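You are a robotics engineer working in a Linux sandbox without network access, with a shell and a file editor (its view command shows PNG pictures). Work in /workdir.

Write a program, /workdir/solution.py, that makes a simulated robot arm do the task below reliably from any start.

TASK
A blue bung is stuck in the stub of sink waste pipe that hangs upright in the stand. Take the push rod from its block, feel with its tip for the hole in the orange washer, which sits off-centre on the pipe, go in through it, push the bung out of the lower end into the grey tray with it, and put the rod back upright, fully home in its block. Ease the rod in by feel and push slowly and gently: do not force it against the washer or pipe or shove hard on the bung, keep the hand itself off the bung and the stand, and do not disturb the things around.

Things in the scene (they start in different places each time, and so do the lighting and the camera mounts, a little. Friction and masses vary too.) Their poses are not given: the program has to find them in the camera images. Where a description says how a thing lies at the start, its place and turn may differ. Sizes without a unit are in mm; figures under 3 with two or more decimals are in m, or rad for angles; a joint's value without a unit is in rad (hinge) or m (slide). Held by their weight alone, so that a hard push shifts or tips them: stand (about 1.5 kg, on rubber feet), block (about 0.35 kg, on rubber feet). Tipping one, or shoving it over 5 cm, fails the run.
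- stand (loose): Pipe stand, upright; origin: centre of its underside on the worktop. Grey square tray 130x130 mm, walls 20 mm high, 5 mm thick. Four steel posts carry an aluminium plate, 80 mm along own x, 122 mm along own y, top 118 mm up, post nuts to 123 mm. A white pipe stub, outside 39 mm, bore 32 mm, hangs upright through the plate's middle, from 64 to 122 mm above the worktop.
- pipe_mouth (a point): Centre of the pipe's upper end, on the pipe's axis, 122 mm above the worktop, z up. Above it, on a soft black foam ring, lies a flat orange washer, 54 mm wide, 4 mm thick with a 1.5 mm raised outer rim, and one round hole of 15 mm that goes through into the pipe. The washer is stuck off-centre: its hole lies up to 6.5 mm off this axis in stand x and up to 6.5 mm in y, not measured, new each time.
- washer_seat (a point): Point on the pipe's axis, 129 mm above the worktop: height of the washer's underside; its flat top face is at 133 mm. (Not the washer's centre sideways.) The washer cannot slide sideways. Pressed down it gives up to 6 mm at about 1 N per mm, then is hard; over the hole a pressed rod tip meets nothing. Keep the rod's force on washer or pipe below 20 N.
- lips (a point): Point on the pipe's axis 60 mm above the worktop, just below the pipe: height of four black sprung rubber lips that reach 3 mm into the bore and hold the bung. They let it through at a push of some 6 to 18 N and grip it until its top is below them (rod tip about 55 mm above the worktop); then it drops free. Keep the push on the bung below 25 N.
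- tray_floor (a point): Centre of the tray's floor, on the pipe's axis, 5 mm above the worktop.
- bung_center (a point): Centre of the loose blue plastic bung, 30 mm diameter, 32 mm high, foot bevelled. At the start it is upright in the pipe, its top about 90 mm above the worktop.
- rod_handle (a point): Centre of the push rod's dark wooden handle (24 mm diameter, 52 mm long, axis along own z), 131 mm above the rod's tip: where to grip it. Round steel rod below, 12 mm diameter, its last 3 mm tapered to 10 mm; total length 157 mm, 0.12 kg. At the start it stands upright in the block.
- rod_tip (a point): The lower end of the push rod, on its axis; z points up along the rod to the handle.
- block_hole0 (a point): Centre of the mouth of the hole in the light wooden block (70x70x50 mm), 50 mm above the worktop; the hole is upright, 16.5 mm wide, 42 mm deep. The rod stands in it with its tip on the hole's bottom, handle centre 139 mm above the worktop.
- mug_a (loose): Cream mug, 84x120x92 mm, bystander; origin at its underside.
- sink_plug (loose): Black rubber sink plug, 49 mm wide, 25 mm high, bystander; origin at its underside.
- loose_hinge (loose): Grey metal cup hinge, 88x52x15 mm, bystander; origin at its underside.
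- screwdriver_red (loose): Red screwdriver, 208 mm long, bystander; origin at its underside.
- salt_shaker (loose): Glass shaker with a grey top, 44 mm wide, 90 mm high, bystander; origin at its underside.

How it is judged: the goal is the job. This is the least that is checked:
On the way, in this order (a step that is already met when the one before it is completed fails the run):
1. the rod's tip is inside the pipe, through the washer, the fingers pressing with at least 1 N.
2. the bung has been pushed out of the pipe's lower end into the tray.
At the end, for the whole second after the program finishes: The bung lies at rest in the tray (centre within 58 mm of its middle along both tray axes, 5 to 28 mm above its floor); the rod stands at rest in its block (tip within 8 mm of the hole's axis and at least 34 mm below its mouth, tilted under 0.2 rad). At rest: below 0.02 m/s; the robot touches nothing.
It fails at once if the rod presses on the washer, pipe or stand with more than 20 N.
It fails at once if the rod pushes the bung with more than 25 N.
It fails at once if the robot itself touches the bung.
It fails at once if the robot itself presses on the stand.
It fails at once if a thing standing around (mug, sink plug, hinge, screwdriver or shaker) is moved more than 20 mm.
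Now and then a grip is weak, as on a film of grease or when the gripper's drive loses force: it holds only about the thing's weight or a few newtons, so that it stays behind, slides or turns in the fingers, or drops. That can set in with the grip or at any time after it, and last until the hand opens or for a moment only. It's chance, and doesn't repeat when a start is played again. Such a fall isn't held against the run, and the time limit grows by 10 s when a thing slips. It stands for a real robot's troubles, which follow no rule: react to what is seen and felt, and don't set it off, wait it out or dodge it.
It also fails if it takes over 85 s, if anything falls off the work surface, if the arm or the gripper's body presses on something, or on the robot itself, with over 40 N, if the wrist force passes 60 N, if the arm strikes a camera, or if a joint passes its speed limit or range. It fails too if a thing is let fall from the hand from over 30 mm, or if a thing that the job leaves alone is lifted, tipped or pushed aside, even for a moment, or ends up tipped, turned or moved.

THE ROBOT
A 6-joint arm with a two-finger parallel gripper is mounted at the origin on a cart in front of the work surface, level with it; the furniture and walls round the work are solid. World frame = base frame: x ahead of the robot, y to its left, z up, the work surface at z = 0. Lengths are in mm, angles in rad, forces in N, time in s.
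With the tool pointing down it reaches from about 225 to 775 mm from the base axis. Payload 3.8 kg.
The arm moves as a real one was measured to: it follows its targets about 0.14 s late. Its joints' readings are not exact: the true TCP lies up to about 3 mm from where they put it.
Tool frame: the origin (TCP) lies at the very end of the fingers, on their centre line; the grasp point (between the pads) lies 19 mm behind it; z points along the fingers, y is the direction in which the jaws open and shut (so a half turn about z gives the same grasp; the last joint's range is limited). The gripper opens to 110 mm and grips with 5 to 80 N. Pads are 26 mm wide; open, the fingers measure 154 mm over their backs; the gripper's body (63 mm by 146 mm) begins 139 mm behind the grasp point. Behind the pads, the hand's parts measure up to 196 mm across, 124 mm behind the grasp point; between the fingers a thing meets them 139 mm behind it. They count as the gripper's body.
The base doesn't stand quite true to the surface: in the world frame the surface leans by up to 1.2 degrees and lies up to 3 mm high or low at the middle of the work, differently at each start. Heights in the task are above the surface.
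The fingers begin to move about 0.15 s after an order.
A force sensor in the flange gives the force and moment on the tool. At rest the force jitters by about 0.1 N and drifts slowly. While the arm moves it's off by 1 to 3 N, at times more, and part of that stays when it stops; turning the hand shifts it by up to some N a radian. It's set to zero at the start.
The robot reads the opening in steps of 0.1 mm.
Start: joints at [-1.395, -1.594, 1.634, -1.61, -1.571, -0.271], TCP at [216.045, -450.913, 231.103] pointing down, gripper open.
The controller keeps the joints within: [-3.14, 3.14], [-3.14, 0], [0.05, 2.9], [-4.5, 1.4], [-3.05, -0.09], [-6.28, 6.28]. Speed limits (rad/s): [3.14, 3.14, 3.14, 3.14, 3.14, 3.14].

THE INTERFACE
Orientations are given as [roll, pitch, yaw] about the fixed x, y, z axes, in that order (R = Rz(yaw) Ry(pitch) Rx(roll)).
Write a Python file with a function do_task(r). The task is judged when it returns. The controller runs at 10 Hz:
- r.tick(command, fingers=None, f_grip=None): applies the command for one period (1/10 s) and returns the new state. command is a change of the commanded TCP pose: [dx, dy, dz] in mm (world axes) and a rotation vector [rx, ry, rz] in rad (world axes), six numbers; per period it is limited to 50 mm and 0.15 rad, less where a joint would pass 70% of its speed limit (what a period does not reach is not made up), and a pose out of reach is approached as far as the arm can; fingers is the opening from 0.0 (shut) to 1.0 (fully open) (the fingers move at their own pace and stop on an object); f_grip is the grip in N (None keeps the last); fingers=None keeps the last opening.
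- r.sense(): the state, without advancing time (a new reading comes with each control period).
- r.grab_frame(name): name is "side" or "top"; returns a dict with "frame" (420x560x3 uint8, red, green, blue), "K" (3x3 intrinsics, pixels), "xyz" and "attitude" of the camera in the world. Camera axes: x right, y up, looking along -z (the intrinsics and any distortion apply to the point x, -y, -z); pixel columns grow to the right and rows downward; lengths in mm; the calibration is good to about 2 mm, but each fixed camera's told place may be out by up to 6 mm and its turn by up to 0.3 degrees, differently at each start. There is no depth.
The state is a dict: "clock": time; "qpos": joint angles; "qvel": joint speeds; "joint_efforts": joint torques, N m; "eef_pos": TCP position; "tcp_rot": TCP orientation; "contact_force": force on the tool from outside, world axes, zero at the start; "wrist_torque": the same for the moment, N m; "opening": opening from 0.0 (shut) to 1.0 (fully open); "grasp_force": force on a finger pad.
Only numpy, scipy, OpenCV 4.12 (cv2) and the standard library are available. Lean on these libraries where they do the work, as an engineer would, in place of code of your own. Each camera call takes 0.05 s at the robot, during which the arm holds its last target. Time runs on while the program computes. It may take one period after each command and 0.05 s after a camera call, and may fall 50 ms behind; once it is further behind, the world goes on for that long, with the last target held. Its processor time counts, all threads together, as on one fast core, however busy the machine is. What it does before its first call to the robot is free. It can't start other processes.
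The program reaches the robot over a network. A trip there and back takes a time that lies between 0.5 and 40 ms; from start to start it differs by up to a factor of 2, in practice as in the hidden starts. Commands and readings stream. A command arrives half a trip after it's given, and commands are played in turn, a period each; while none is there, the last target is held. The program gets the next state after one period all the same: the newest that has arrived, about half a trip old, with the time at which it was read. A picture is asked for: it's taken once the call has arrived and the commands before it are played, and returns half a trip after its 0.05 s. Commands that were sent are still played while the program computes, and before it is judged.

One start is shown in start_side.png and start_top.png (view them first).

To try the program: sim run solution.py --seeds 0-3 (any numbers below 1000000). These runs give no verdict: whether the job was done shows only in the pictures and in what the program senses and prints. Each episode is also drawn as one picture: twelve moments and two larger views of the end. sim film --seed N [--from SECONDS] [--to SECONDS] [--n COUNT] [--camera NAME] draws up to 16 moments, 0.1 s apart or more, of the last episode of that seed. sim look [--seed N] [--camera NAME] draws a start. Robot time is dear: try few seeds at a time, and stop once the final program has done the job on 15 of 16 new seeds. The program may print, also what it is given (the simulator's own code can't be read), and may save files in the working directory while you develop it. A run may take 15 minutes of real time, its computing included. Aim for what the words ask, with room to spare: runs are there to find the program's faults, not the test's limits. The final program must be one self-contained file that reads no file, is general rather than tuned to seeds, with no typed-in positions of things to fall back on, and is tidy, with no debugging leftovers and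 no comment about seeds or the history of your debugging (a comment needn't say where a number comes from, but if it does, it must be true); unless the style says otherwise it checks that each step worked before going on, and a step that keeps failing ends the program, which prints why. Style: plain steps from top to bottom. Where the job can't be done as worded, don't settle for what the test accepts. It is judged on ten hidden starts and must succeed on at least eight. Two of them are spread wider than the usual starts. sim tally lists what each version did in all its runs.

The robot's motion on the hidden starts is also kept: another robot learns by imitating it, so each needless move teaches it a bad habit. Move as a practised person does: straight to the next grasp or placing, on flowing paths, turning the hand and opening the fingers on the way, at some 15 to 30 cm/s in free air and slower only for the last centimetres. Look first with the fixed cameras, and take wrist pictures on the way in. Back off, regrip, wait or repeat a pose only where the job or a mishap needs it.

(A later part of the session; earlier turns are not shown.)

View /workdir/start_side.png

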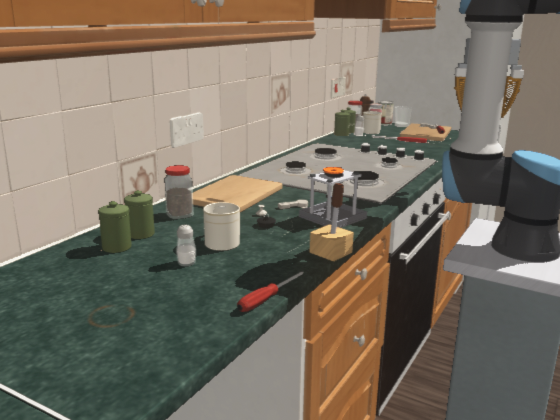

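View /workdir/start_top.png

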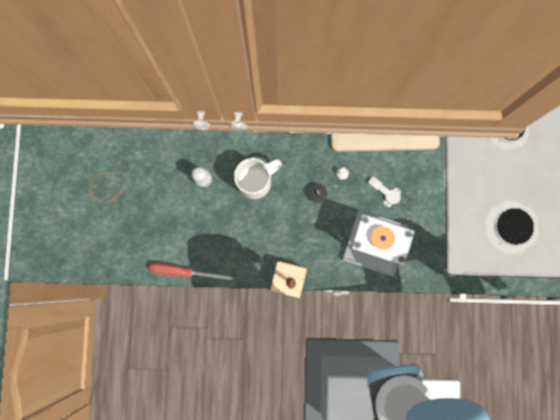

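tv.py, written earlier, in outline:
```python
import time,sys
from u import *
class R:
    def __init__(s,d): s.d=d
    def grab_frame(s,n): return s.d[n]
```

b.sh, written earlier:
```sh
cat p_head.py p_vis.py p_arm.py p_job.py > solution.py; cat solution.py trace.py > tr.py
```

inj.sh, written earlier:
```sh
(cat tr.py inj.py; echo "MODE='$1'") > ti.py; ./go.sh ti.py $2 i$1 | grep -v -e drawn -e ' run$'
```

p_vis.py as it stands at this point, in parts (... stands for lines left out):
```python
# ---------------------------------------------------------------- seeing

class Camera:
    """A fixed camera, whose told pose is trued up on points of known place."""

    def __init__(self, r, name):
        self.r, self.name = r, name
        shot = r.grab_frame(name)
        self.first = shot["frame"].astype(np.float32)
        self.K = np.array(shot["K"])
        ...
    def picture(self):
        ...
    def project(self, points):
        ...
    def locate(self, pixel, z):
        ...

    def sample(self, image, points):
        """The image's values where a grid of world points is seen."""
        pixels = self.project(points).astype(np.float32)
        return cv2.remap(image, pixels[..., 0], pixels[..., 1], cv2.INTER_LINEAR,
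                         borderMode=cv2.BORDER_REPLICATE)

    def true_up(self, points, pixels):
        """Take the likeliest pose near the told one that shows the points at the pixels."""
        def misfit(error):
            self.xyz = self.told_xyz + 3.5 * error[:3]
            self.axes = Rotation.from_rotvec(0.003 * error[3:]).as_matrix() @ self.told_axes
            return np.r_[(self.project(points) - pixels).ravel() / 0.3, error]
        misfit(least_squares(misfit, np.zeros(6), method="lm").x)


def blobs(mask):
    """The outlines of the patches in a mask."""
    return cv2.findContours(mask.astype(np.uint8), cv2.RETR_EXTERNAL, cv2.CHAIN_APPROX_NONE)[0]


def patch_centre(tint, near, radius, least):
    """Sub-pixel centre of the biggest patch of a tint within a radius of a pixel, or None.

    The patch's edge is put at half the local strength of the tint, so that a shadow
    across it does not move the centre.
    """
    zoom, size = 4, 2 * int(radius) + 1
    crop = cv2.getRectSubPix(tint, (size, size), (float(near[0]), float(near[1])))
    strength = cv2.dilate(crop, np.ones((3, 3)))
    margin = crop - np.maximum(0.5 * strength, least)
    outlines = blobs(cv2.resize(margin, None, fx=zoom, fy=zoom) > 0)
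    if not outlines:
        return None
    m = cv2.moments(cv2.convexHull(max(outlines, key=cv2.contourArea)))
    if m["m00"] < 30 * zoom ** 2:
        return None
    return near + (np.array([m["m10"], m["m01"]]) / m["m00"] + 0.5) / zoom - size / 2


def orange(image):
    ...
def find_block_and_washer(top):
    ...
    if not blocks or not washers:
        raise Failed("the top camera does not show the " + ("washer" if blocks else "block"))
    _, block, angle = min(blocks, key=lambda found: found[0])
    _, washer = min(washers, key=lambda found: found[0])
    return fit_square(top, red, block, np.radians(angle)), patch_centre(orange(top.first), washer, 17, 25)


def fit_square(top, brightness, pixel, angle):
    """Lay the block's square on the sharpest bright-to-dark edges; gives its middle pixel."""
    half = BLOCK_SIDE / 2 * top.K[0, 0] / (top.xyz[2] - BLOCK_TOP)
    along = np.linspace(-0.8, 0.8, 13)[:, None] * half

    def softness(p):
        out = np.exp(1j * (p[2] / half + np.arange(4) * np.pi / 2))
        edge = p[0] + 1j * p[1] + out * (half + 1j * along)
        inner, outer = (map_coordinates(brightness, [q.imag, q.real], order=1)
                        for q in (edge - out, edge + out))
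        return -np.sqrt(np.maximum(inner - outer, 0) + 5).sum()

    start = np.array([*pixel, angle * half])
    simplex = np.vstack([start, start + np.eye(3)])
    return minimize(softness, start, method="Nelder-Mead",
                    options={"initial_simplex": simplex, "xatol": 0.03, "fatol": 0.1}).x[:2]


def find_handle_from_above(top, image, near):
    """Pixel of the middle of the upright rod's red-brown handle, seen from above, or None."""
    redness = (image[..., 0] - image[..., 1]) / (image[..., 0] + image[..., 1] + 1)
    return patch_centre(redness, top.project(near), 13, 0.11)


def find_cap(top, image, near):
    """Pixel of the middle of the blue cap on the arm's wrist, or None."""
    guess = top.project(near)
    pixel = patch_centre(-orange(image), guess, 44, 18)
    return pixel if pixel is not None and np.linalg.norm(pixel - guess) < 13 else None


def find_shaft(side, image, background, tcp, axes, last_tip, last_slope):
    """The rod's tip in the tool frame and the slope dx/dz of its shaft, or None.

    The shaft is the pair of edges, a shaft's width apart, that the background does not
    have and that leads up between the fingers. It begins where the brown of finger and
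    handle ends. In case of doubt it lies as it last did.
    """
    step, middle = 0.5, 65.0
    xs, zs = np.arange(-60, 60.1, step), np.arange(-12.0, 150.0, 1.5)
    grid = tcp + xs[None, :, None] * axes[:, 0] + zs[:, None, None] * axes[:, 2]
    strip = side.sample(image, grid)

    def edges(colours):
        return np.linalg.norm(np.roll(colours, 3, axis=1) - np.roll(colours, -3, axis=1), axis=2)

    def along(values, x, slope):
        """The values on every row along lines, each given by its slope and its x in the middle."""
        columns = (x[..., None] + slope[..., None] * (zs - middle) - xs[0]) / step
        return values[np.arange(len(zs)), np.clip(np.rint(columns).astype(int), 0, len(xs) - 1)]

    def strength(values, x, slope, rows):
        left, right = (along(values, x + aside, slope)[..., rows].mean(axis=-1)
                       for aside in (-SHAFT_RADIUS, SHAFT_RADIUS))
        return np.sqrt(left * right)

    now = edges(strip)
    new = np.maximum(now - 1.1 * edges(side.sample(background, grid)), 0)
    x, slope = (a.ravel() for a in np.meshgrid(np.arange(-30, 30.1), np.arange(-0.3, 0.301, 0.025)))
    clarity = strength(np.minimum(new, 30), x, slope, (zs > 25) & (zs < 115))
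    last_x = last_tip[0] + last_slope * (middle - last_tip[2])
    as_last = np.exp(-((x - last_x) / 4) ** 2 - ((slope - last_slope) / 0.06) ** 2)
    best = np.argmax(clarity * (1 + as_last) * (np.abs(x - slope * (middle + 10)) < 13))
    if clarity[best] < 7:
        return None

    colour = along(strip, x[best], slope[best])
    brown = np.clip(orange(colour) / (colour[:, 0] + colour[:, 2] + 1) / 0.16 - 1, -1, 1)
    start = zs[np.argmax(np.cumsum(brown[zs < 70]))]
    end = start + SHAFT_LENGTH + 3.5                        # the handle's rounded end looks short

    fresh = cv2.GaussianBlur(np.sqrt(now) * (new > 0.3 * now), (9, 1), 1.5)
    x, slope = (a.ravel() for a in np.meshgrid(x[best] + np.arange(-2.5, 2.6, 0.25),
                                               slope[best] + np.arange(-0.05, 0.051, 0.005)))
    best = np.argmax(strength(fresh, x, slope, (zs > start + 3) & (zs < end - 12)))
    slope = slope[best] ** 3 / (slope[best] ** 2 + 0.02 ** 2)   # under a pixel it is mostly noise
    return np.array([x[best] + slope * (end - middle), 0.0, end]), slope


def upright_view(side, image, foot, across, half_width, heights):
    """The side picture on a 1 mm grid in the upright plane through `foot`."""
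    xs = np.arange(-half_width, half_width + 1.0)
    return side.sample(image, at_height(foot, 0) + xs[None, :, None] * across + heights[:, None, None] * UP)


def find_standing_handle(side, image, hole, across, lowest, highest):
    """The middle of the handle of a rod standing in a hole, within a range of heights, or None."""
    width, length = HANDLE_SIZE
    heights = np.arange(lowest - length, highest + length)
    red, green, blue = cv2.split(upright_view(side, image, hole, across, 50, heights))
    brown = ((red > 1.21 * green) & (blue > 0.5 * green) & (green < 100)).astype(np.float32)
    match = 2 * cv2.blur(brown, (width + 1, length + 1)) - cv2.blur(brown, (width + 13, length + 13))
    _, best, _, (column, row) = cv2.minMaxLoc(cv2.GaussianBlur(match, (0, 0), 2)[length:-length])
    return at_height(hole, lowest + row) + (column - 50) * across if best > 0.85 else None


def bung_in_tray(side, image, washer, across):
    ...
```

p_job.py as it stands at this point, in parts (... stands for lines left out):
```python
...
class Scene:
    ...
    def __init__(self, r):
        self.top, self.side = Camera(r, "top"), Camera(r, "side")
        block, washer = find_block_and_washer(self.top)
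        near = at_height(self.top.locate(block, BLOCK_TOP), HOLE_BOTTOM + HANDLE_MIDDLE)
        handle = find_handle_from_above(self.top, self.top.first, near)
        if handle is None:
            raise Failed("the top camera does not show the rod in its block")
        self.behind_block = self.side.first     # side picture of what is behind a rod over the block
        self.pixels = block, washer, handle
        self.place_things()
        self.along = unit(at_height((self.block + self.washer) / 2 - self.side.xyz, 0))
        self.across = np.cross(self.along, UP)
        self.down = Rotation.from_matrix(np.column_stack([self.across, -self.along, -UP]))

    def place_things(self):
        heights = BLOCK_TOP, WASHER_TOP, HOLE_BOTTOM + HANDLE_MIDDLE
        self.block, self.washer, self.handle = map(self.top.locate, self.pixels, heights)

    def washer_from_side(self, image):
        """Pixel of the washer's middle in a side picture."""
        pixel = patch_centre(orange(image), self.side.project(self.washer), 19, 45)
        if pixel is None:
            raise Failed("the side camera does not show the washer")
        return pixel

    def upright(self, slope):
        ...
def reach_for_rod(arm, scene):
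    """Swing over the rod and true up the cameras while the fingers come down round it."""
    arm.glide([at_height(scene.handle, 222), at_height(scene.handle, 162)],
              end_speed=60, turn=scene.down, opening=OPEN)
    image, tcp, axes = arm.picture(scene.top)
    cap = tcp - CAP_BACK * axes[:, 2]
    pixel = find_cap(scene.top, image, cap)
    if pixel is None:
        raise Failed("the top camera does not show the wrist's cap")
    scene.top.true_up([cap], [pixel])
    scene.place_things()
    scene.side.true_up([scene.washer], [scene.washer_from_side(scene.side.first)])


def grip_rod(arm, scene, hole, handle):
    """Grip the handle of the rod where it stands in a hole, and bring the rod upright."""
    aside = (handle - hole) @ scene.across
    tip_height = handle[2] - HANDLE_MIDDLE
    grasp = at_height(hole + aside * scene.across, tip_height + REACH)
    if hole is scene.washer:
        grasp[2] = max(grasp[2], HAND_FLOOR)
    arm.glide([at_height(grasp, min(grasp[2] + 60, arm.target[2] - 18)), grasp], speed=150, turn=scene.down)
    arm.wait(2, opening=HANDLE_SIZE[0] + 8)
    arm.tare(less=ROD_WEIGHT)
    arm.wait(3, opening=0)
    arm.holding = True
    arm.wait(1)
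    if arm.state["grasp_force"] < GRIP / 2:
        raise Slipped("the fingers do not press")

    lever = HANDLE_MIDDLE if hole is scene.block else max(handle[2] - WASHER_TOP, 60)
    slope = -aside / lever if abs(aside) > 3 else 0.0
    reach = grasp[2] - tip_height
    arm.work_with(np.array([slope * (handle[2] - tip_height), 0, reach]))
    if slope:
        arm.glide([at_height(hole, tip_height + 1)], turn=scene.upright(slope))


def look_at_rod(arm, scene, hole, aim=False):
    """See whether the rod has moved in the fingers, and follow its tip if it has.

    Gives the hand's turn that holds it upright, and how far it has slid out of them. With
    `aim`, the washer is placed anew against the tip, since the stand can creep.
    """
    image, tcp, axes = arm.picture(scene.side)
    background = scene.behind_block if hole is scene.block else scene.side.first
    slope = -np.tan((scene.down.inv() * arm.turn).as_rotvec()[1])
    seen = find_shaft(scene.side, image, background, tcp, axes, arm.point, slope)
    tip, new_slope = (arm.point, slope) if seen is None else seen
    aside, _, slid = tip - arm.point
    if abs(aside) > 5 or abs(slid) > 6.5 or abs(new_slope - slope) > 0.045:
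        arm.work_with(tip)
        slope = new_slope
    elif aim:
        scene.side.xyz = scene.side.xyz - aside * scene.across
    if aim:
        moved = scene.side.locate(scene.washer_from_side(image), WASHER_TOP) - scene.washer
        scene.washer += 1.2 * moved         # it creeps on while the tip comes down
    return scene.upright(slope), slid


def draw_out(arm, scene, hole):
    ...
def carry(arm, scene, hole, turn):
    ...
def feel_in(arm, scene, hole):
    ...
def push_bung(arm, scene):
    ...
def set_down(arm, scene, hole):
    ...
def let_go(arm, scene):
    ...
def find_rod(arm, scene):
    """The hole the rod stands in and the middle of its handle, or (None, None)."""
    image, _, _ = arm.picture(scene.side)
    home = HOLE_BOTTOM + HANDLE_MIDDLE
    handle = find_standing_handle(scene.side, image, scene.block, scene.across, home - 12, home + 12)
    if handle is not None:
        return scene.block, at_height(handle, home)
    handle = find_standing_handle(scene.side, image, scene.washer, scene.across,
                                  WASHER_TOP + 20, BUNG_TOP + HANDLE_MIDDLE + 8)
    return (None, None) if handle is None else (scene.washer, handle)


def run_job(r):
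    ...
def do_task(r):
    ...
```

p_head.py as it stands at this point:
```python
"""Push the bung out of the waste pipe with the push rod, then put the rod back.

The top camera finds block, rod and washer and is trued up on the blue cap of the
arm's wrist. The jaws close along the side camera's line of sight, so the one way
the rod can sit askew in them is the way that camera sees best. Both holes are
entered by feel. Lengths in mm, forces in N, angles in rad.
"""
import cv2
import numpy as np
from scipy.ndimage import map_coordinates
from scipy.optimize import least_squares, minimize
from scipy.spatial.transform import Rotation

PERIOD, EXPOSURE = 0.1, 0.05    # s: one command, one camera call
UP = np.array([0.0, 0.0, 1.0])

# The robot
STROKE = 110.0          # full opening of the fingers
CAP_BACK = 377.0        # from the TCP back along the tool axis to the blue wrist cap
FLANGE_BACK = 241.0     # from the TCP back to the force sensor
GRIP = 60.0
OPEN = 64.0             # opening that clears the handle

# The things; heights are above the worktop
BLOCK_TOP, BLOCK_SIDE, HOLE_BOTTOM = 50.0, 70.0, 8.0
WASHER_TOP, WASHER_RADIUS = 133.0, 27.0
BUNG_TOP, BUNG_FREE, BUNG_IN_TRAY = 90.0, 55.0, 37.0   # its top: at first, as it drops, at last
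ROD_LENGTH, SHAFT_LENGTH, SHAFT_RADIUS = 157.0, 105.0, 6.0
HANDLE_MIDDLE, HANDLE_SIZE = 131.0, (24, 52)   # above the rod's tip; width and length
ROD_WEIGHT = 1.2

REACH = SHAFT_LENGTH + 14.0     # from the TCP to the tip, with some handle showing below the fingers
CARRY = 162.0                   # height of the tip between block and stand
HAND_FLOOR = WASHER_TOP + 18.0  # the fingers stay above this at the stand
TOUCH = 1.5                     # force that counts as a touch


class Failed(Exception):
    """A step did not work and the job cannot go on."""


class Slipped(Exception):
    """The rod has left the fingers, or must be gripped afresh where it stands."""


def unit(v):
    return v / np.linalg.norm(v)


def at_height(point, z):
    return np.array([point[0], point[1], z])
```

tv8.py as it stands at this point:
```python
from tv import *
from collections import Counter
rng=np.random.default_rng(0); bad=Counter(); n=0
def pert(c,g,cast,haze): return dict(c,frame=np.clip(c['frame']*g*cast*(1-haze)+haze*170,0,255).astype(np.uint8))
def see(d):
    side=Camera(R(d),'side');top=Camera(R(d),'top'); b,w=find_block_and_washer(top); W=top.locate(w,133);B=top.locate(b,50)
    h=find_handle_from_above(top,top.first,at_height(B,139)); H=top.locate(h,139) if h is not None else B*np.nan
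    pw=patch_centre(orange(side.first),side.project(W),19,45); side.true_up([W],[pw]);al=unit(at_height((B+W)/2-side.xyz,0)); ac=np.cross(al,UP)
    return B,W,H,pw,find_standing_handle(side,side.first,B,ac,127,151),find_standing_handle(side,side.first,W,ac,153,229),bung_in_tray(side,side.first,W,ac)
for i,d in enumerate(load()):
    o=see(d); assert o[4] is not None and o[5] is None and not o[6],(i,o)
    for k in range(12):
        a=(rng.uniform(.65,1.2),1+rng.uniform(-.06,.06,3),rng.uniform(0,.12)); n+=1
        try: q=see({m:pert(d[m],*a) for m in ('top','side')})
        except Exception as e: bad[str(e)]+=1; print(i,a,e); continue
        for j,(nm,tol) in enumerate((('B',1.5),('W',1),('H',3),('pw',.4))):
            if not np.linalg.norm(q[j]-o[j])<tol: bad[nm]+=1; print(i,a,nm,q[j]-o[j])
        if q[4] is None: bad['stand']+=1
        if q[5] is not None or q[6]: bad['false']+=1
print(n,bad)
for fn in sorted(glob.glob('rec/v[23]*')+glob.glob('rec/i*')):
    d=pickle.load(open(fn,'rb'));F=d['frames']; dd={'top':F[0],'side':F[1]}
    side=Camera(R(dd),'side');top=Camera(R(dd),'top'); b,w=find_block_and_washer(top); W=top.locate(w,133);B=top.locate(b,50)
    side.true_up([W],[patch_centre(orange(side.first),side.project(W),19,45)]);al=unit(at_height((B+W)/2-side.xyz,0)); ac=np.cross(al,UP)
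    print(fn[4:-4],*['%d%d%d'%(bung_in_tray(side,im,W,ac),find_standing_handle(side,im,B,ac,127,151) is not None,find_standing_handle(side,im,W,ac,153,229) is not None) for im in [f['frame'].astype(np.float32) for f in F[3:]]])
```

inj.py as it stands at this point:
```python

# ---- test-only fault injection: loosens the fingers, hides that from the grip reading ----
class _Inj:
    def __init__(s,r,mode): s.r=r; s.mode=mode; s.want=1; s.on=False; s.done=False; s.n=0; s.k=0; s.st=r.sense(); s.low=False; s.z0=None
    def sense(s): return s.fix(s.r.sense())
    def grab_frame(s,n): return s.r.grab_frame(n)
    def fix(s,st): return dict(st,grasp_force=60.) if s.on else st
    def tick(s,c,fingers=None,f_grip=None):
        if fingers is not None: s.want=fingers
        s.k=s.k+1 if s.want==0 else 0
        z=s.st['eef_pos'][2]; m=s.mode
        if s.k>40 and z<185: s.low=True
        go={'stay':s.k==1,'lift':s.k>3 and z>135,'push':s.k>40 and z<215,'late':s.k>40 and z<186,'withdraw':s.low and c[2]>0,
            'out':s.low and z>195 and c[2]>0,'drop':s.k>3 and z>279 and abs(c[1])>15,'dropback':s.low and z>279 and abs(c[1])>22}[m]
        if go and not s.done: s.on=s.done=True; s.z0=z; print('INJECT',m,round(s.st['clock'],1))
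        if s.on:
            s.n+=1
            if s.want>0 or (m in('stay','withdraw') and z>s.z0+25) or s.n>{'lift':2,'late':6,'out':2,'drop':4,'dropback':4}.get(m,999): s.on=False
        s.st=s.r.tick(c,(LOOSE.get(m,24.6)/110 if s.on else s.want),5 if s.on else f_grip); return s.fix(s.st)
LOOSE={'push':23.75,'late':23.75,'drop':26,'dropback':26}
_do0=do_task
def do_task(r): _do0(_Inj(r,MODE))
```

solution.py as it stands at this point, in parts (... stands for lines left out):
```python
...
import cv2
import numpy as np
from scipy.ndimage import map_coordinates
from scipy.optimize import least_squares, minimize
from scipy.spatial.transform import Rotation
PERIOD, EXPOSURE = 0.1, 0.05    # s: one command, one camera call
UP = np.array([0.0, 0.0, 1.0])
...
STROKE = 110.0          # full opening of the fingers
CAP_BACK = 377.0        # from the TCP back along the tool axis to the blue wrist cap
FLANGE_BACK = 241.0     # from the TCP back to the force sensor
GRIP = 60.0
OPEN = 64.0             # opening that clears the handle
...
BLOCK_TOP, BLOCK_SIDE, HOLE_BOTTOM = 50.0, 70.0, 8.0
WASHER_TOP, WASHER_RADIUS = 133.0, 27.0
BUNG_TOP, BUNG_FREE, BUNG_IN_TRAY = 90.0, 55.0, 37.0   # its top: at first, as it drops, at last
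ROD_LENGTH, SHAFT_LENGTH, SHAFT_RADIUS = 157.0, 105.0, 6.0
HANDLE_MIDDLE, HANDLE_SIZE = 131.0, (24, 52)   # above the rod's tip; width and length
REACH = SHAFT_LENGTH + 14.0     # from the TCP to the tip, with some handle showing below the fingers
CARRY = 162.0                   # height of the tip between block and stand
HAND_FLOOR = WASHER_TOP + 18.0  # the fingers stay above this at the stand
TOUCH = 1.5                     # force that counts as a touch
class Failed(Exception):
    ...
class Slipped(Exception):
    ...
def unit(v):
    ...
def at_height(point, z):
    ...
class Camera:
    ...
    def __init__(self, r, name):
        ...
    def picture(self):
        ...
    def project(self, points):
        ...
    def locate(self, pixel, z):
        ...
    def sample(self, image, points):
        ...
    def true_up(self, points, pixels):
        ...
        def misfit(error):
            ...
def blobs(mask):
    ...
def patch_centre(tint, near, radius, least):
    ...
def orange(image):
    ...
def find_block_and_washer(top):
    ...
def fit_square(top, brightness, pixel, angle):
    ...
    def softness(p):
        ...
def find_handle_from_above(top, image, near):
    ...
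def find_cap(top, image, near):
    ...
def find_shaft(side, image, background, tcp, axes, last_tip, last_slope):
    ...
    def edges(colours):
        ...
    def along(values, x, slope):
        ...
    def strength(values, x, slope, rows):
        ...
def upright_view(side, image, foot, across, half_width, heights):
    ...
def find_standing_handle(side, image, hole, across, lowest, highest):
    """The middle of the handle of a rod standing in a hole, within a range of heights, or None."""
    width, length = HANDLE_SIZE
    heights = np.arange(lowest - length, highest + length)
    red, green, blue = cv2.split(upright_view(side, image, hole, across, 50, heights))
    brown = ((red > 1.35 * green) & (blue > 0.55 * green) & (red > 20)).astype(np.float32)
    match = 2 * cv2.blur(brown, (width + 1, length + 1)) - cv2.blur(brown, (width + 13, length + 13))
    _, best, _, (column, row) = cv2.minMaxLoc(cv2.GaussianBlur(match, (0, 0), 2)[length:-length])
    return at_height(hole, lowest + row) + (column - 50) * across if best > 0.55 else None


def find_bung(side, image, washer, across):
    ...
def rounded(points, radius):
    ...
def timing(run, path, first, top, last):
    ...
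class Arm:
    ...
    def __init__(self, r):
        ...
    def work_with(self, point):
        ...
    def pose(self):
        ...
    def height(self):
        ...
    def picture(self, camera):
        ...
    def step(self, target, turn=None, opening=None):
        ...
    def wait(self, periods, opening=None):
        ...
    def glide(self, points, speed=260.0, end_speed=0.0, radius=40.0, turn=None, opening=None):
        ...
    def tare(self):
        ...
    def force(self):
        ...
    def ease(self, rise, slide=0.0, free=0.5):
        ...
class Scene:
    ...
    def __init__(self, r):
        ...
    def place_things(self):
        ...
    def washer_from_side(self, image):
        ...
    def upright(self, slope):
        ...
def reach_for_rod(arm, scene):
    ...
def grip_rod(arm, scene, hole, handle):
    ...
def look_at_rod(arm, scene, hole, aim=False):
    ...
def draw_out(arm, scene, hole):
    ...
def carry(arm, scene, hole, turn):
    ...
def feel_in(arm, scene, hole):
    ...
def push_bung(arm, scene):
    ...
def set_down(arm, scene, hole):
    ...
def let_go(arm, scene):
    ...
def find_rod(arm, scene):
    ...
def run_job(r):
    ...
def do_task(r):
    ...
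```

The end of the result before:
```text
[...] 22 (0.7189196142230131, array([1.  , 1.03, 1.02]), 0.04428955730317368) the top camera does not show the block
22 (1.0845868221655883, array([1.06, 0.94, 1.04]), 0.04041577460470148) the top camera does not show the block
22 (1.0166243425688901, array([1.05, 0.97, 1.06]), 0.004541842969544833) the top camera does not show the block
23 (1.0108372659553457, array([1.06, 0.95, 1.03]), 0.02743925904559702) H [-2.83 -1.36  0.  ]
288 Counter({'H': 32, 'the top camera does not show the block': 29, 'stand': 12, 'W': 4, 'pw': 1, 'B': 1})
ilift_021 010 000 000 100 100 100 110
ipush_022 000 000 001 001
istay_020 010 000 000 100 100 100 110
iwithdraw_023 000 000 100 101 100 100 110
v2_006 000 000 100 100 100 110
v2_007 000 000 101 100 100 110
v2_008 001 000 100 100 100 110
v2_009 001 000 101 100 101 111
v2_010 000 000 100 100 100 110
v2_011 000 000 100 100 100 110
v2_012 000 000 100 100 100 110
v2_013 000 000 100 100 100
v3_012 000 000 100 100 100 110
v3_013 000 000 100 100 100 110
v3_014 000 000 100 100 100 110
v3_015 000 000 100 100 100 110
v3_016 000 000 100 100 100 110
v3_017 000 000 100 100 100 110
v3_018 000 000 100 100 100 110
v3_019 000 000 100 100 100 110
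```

```bash
cd /workdir; python3 - <<'E'
s=open('p_vis.py').read()
a=s.index('def patch_centre'); b=s.index('def fit_square')
s=s[:a]+'''def patch_centre(tint, near, radius, faintest=0.35):
    """Sub-pixel centre of the patch of a tint that is nearest a pixel, or None.

    The patch's edge is put at half the local strength of the tint, so that a shadow
    across it does not move the centre.
    """
    zoom, size = 4, 2 * radius + 1
    crop = cv2.getRectSubPix(tint, (size, size), (float(near[0]), float(near[1])))
    crop -= np.median(crop)
    edge = np.maximum(0.5 * cv2.dilate(crop, np.ones((3, 3))), faintest * crop.max())
    patches = [cv2.moments(cv2.convexHull(outline))
               for outline in blobs(cv2.resize(crop - edge, None, fx=zoom, fy=zoom) > 0)]
    offsets = [(np.array([m["m10"], m["m01"]]) / m["m00"] + 0.5) / zoom - size / 2
               for m in patches if m["m00"] > (zoom * radius / 2.5) ** 2]
    return near + min(offsets, key=np.linalg.norm) if offsets else None


def orange(image):
    return image[..., 0] - image[..., 2]


def best_match(channels, templates):
    """Score and pixel of the place where image channels best correlate with their templates."""
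    score = sum(cv2.matchTemplate(channel, template.astype(np.float32), cv2.TM_CCOEFF_NORMED)
                for channel, template in zip(channels, templates)) / len(channels)
    _, best, _, corner = cv2.minMaxLoc(score)
    return best, np.array(corner, float) + len(templates[0]) // 2


def template_grid(top, half_width, z):
    """Each pixel's place in mm, as x + iy, in a square template of something at height z."""
    pixel = (top.xyz[2] - z) / top.K[0, 0]
    steps = np.arange(-round(half_width / pixel), round(half_width / pixel) + 1) * pixel
    return steps + 1j * steps[:, None]


def inside(distance, limit):
    return np.clip((limit - distance) / 4 + 0.5, 0, 1)


def find_washer(top):
    """Pixel of the washer's middle: an orange ring on a bright plate."""
    radius = np.abs(template_grid(top, WASHER_RADIUS + 5, WASHER_TOP))
    disc = inside(radius, WASHER_RADIUS)
    ring = disc - inside(radius, 7.5)
    score, pixel = best_match([orange(top.first), top.first[..., 2].copy()], [ring, -disc])
    pixel = patch_centre(orange(top.first), pixel, 17) if score > 0.5 else None
    if pixel is None:
        raise Failed("the top camera does not show the washer")
    return pixel


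def find_block(top):
    """Pixel of the middle of the block's top: a bright, warm square with a dark spot."""
    grid = template_grid(top, 0.7 * BLOCK_SIDE, BLOCK_TOP)
    red = top.first[..., 0].copy()
    matches = []
    for angle in np.arange(6) * np.pi / 12:
        turned = grid * np.exp(-1j * angle)
        square = inside(np.maximum(np.abs(turned.real), np.abs(turned.imag)), BLOCK_SIDE / 2)
        spotted = square - 0.6 * inside(np.abs(grid), HANDLE_SIZE[0] / 2)
        matches.append((*best_match([red, orange(top.first)], [spotted, square]), angle))
    score, pixel, angle = max(matches, key=lambda match: match[0])
    if score < 0.6:
        raise Failed("the top camera does not show the block")
    return fit_square(top, red, pixel, angle)


'''+s[b:]
a=s.index('def find_handle_from_above'); b=s.index('def find_shaft')
s=s[:a]+'''def find_handle_from_above(top, near):
    """Pixel of the middle of the upright rod's red-brown handle."""
    red, green, _ = cv2.split(top.first)
    pixel = patch_centre((red - green) / (red + green + 1), top.project(near), 12, faintest=0.5)
    if pixel is None:
        raise Failed("the top camera does not show the rod in its block")
    return pixel


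def find_cap(top, image, near):
    """Pixel of the middle of the blue cap on the arm's wrist."""
    guess = top.project(near)
    pixel = patch_centre(-orange(image), guess, 44)
    if pixel is None or np.linalg.norm(pixel - guess) > 13:
        raise Failed("the top camera does not show the wrist's cap")
    return pixel


def find_washer_from_side(side, image, near):
    """Pixel of the washer's middle, told from wood behind it by its deeper colour."""
    deep = cv2.dilate((image[..., 0] > 2.1 * image[..., 2]).astype(np.uint8), np.ones((5, 5)))
    pixel = patch_centre(orange(image) * deep, side.project(near), 19, faintest=0.25)
    if pixel is None:
        raise Failed("the side camera does not show the washer")
    return pixel


'''+s[b:]
s=s.replace("blue > 0.5 * green","blue > 0.55 * green")
open('p_vis.py','w').write(s)
s=open('p_job.py').read()
a=s.index('        block, washer = find_block_and'); b=s.index('        self.place_things()')
s=s[:a]+'''        self.behind_block = self.side.first     # side picture of what is behind a rod over the block
        block = find_block(self.top)
        near = at_height(self.top.locate(block, BLOCK_TOP), HANDLE_HOME)
        self.pixels = block, find_washer(self.top), find_handle_from_above(self.top, near)
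'''+s[b:]
a=s.index('    def washer_from_side'); b=s.index('    def upright'); s=s[:a]+s[b:]
s=s.replace('''    pixel = find_cap(scene.top, image, cap)
    if pixel is None:
        raise Failed("the top camera does not show the wrist's cap")
    scene.top.true_up([cap], [pixel])
''','''    scene.top.true_up(cap, find_cap(scene.top, image, cap))
''').replace("scene.side.true_up([scene.washer], [scene.washer_from_side(scene.side.first)])","scene.side.true_up(scene.washer, find_washer_from_side(scene.side, scene.side.first, scene.washer))")
s=s.replace('''        moved = scene.side.locate(scene.washer_from_side(image), WASHER_TOP) - scene.washer
        scene.washer += 1.2 * moved         # it creeps on while the tip comes down
''','''        washer = scene.side.locate(find_washer_from_side(scene.side, image, scene.washer), WASHER_TOP)
        scene.washer += 1.2 * (washer - scene.washer)       # it creeps on while the tip comes down
''')
s=s.replace("    home = HOLE_BOTTOM + HANDLE_MIDDLE\n","").replace("scene.across, home - 12, home + 12)","scene.across,\n                                  HANDLE_HOME - 12, HANDLE_HOME + 12)").replace("at_height(handle, home)","at_height(handle, HANDLE_HOME)").replace("WASHER_TOP, HOLE_BOTTOM + HANDLE_MIDDLE","WASHER_TOP, HANDLE_HOME")
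open('p_job.py','w').write(s)
s=open('p_vis.py').read()
s=s.replace('''points, pixels):
        """Take the likeliest pose near the told one that shows the points at the pixels."""''','''point, pixel):
        """Take the likeliest pose near the told one that shows the point at the pixel."""''').replace("(self.project(points) - pixels).ravel() / 0.3","(self.project(point) - pixel) / 0.3").replace("trued up on points of known place","trued up on a point of known place")
open('p_vis.py','w').write(s)
s=open('p_head.py').read()
s=s.replace("ROD_WEIGHT =","HANDLE_HOME = HOLE_BOTTOM + HANDLE_MIDDLE\nROD_WEIGHT =")
open('p_head.py','w').write(s)
s=open('tv8.py').read()
s=s.replace("b,w=find_block_and_washer(top)","b,w=find_block(top),find_washer(top)").replace("(top,top.first,at_h","(top,at_h").replace("patch_centre(orange(side.first),side.project(W),19,45)","find_washer_from_side(side,side.first,W)")
s=s[:s.index("for fn in")].replace("o=see(d);","SC.clear();t=time.process_time();o=see(d);print(i,o[0][:2],o[1][:2],(o[2]-o[0])[:2],np.round([max(SC[:6]),SC[6]],2),round(time.process_time()-t,2));").replace("def see","SC=[]\nimport tv\n_bm=tv.best_match\ndef bm(*a):\n    o=_bm(*a);SC.append(o[0]);return o\ntv.best_match=bm\ndef see")
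s+='''
for fn in sorted(glob.glob('rec/v[23]*')+glob.glob('rec/i*')):
    d=pickle.load(open(fn,'rb'));F=d['frames']; dd={'top':F[0],'side':F[1]}
    side=Camera(R(dd),'side');top=Camera(R(dd),'top'); W=top.locate(find_washer(top),133);B=top.locate(find_block(top),50)
    side.true_up(W,find_washer_from_side(side,side.first,W));al=unit(at_height((B+W)/2-side.xyz,0)); ac=np.cross(al,UP)
    im=F[2]['frame'].astype(np.float32); P=F[2]['state']['eef_pos']+UP*377; c=find_cap(top,im,P)
    cs=[find_cap(top,pert({'frame':im},rng.uniform(.65,1.1),1+rng.uniform(-.06,.06,3),rng.uniform(0,.12))['frame'].astype(np.float32),P)-c for k in range(8)]
    k=5 if 'stay' in fn or 'lift' in fn else 4
    dw=side.locate(find_washer_from_side(side,F[k]['frame'].astype(np.float32),W),133)-W
    print(fn[4:-4],c-top.project(P),np.abs(cs).max().round(2),np.array([dw@al,dw@ac]))
'''
open('tv8.py','w').write(s)
E
python3 tv8.py
```

```text
Traceback (most recent call last):
  File "/workdir/tv8.py", line 17, in <module>
    SC.clear();t=time.process_time();o=see(d);print(i,o[0][:2],o[1][:2],(o[2]-o[0])[:2],np.round([max(SC[:6]),SC[6]],2),round(time.process_time()-t,2)); assert o[4] is not None and o[5] is None and not o[6],(i,o)
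                                       ~~~^^^
  File "/workdir/tv8.py", line 14, in see
    pw=find_washer_from_side(side,side.first,W); side.true_up([W],[pw]);al=unit(at_height((B+W)/2-side.xyz,0)); ac=np.cross(al,UP)
                                                 ~~~~~~~~~~~~^^^^^^^^^^
  File "<string>", line 93, in true_up
  File "<string>", line 92, in misfit
ValueError: all the input arrays must have same number of dimensions, but the array at index 0 has 2 dimension(s) and the array at index 1 has 1 dimension(s)
```

```bash
cd /workdir; sed -i 's/true_up(\[W\],\[pw\])/true_up(W,pw)/; s/^import tv$//; s/_bm=tv.best_match/_bm=best_match/; s/^tv.best_match=bm/import tv; tv.best_match=bm/' tv8.py; python3 tv8.py
```

```text
0 [422.88 333.7 ] [471.97  65.62] [ 0.74 -1.2 ] [0.9  0.92] 0.14
1 [439.94 361.93] [504.91 159.49] [1.22 0.25] [0.88 0.96] 0.15
1 (1.160083160743508, array([1.06, 0.94, 1.04]), 0.1177434048079613) H [-3.75  2.42  0.  ]
2 [419.34 351.79] [486.01  -1.59] [-0.26 -1.62] [0.89 0.96] 0.17
3 [424.4 233.5] [473.73  74.07] [-0.08 -0.17] [0.9  0.94] 0.11
4 [435.85 334.27] [456.4   89.81] [ 1.15 -0.4 ] [0.91 0.92] 0.16
5 [432.82 264.62] [525.89  62.38] [ 0.47 -1.14] [0.92 0.95] 0.1
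6 [385.58 321.88] [555.54  88.54] [-0.14  0.79] [0.89 0.97] 0.16
7 [494.93 234.11] [467.47  11.57] [-0.78 -1.26] [0.94 0.96] 0.16
8 [398.66 264.12] [457.23 100.31] [ 1.46 -1.01] [0.91 0.93] 0.16
9 [461.29 153.96] [484.05  -0.02] [1.4  0.33] [0.87 0.96] 0.16
10 [431.49 294.11] [543.77  -2.25] [ 2.42 -0.16] [0.9  0.95] 0.16
11 [500.99 258.48] [466.41  62.93] [-0.78  0.35] [0.9  0.93] 0.16
12 [379.23 299.  ] [513.38 114.92] [-8.97 -2.1 ] [0.87 0.94] 0.16
12 (1.1928683389579766, array([1.04, 0.95, 1.04]), 0.03097562421019307) the top camera does not show the block
13 [495.94 283.91] [556.91  91.31] [1.14 0.2 ] [0.93 0.95] 0.16
14 [482.1  371.83] [479.46  31.51] [0.79 1.66] [0.9  0.95] 0.16
15 [422.32 441.81] [473.74 191.96] [ 0.06 -0.44] [0.92 0.96] 0.14
16 [391.85 305.26] [471.72  77.5 ] [0.41 1.12] [0.9  0.96] 0.15
17 [394.56 302.66] [497.62  24.66] [-0.75 -1.33] [0.91 0.96] 0.14
17 (1.1611793503425711, array([1.04, 0.99, 1.04]), 0.05485252043145832) H [-5.87 -1.67  0.  ]
18 [405.9  318.38] [509.83 101.55] [-0.17 -0.48] [0.92 0.93] 0.16
19 [509.91 275.89] [469.47  13.89] [-0.37 -0.44] [0.91 0.95] 0.15
20 [545.77 210.58] [551.17  37.93] [-0.45  1.36] [0.91 0.92] 0.16
21 [401.13 313.86] [519.06  19.09] [1.38 1.31] [0.86 0.95] 0.16
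22 [484.75 303.35] [504.83  67.13] [ 0.36 -0.18] [0.89 0.92] 0.16
23 [468.7  339.72] [459.5  155.83] [0.39 1.4 ] [0.92 0.94] 0.16
288 Counter({'stand': 11, 'H': 2, 'the top camera does not show the block': 1})
ilift_021 [-2.8  -1.32] 0.07 [-2.21 -1.61]
ipush_022 [1.14 1.43] 0.03 [-1.24  0.24]
istay_020 [3.38 0.25] 0.3 [ 1.49 -0.07]
iwithdraw_023 [1.27 0.21] 0.04 [-1.56 -0.1 ]
v2_006 [0.64 0.91] 0.09 [4.63 2.  ]
v2_007 [-0.13  0.14] 0.21 [-0.11  0.43]
v2_008 [1.41 0.87] 0.1 [-1.03 -0.21]
v2_009 [-1.34 -4.22] 0.21 [ 0.18 -0.29]
v2_010 [-0.47  0.62] 0.09 [-1.2   0.11]
v2_011 [-0.09  3.62] 0.11 [-0.65 -1.3 ]
v2_012 [-2.23  1.27] 0.08 [-3.86 -3.1 ]
v2_013 [-1.22 -1.02] 0.05 [-7.08 -3.76]
v3_012 [-2.23  1.27] 0.07 [-3.86 -3.1 ]
v3_013 [-1.22 -1.02] 0.06 [-7.11 -3.75]
v3_014 [-4.83  1.21] 0.14 [-1.84 -0.15]
v3_015 [-2.73 -0.45] 0.15 [-2.67 -3.89]
v3_016 [1.8  2.67] 0.03 [-0.47 -0.11]
v3_017 [-1.85  3.94] 0.03 [6.25 3.64]
v3_018 [-2.49 -1.05] 0.04 [2.97 3.97]
v3_019 [-3.91 -1.65] 0.05 [-2.96 -2.05]
```

```bash
cd /workdir; sed -i 's/if score < 0.6:/if score < 0.5:/' p_vis.py; sed -i "s/go={'stay':s.k==1,/go={'stay':s.k==1,'part':s.k==1,/; s/or s.n>{/or (m=='part' and z>s.z0+2) or s.n>{/" inj.py; rm rec/i*; sh b.sh; (sh inj.sh push 22; sh inj.sh late 4; sh inj.sh part 5; sh inj.sh drop 24;  sh inj.sh dropback 25); python3 pl.py rec/i*; ls -t pics | head -3
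```

View /workdir/pics/a.png

```text
seed 22: ran (30.14 s, 0.05 s of it while the program computed)
  peaks (forces smoothed over 0.04 s; joint_speed as a share of its limit): {'wrist_N': 5.99, 'joint_speed': 0.24}
  printed:
      shaft [  0.48 123.5   -0.03]
      shaft [  0.07 122.     1.  ]
      feel_in 7.9-9.8 along 0.0 across 0.0
    INJECT push 10.8
      bung_in_tray False
    At 14.9 s the bung has not dropped, though the hand has gone far enough.
      find_rod (array([507.38,  70.32, 133.  ]), array([506.5 ,  69.85, 220.  ]))
      bung_in_tray True
      shaft [ -0.81 122.    -0.54]
      shaft [  0.75 125.     0.  ]
      feel_in 24.1-26.0 along 0.0 across 0.0
      set_down 27.7 z 8.3
      find_rod (array([488.21, 305.42,  50.  ]), array([488.21, 305.42, 139.  ]))
    Done: the bung is out and the rod is back in its block.
seed 4: ran (26.12 s, 0.05 s of it while the program computed)
  peaks (forces smoothed over 0.04 s; joint_speed as a share of its limit): {'wrist_N': 5.89, 'joint_speed': 0.25}
  printed:
      shaft [  1.75 123.5    0.  ]
      shaft [  0.77 122.     0.03]
      feel_in 8.1-10.0 along 0.9 across -0.0
    INJECT late 14.0
      bung_in_tray True
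      shaft [ -0.25 116.     0.  ]
      shaft [  1.76 116.     1.  ]
      feel_in 18.4-20.3 along 0.0 across 0.0
      set_down 23.6 z 0.0
      find_rod (array([442.22, 332.03,  50.  ]), array([441.33, 331.58, 139.  ]))
    Done: the bung is out and the rod is back in its block.
seed 5: ran (31.24 s, 0.06 s of it while the program computed)
  peaks (forces smoothed over 0.04 s; joint_speed as a share of its limit): {'wrist_N': 6.34, 'joint_speed': 0.25}
  printed:
    INJECT part 4.5
      shaft [  1.03 137.    -1.  ]
      feel_in 6.4-8.6 along 0.3 across 0.3
      set_down 9.3 z 15.2
    At 9.3 s the rod slid in the fingers as it was lifted.
      find_rod (array([434.73, 263.55,  50.  ]), array([433.84, 263.1 , 139.  ]))
      shaft [ -0.52 120.5   -0.03]
      shaft [ -1.54 119.    -1.  ]
      feel_in 14.4-16.3 along 1.1 across 0.2
      bung_in_tray True
      shaft [ -0.61 119.    -0.2 ]
      shaft [ -0.15 120.5   -2.08]
      feel_in 25.1-27.0 along 0.0 across 0.0
      set_down 28.8 z 7.8
      find_rod (array([434.73, 263.55,  50.  ]), array([432.94, 262.65, 139.  ]))
    Done: the bung is out and the rod is back in its block.
seed 24: ran (8.97 s)
  peaks (forces smoothed over 0.04 s; joint_speed as a share of its limit): {'wrist_N': 2.15, 'joint_speed': 0.23}
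  printed:
      shaft [  0.44 122.    -0.54]
    INJECT drop 6.2
    At 6.9 s the fingers have lost the handle.
      find_rod (None, None)
    Stopped: the rod is in neither hole.
seed 25: ran (19.62 s)
  peaks (forces smoothed over 0.04 s; joint_speed as a share of its limit): {'wrist_N': 9.35, 'joint_speed': 0.23}
  printed:
      shaft [ -0.75 125.     0.  ]
      shaft [ -0.75 123.5    0.  ]
      feel_in 8.9-10.8 along 0.0 across 0.0
      bung_in_tray True
      shaft [ -0.38 125.     0.2 ]
    INJECT dropback 17.2
    At 17.9 s the fingers have lost the handle.
      find_rod (None, None)
    Stopped: the rod is in neither hole.
b.png
a.png
film_58_25.png
```

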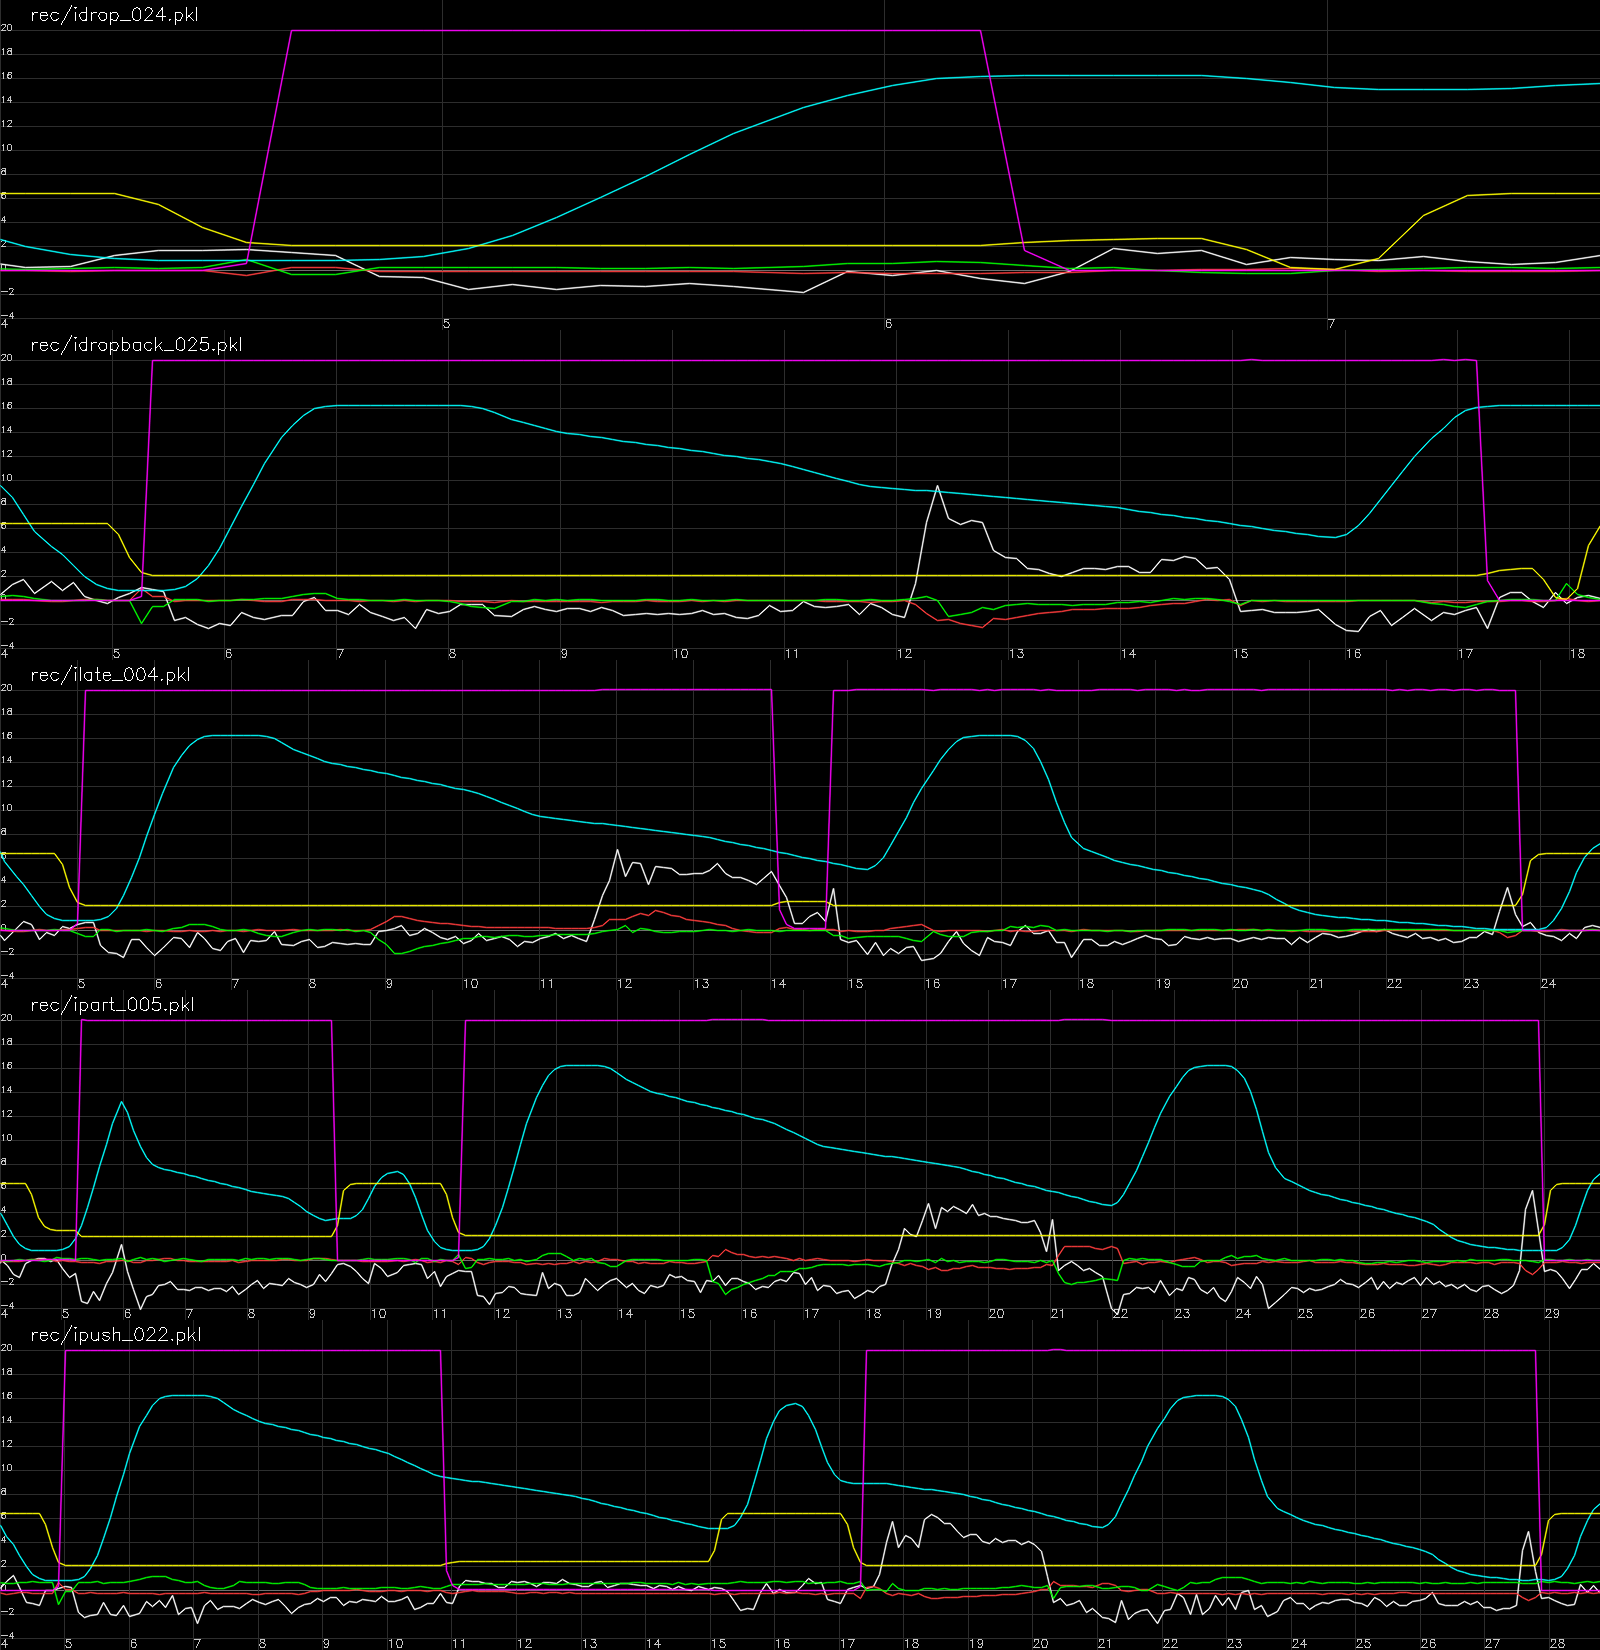

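View /workdir/pics/film_58_25.png

View /workdir/pics/film_57_24.png

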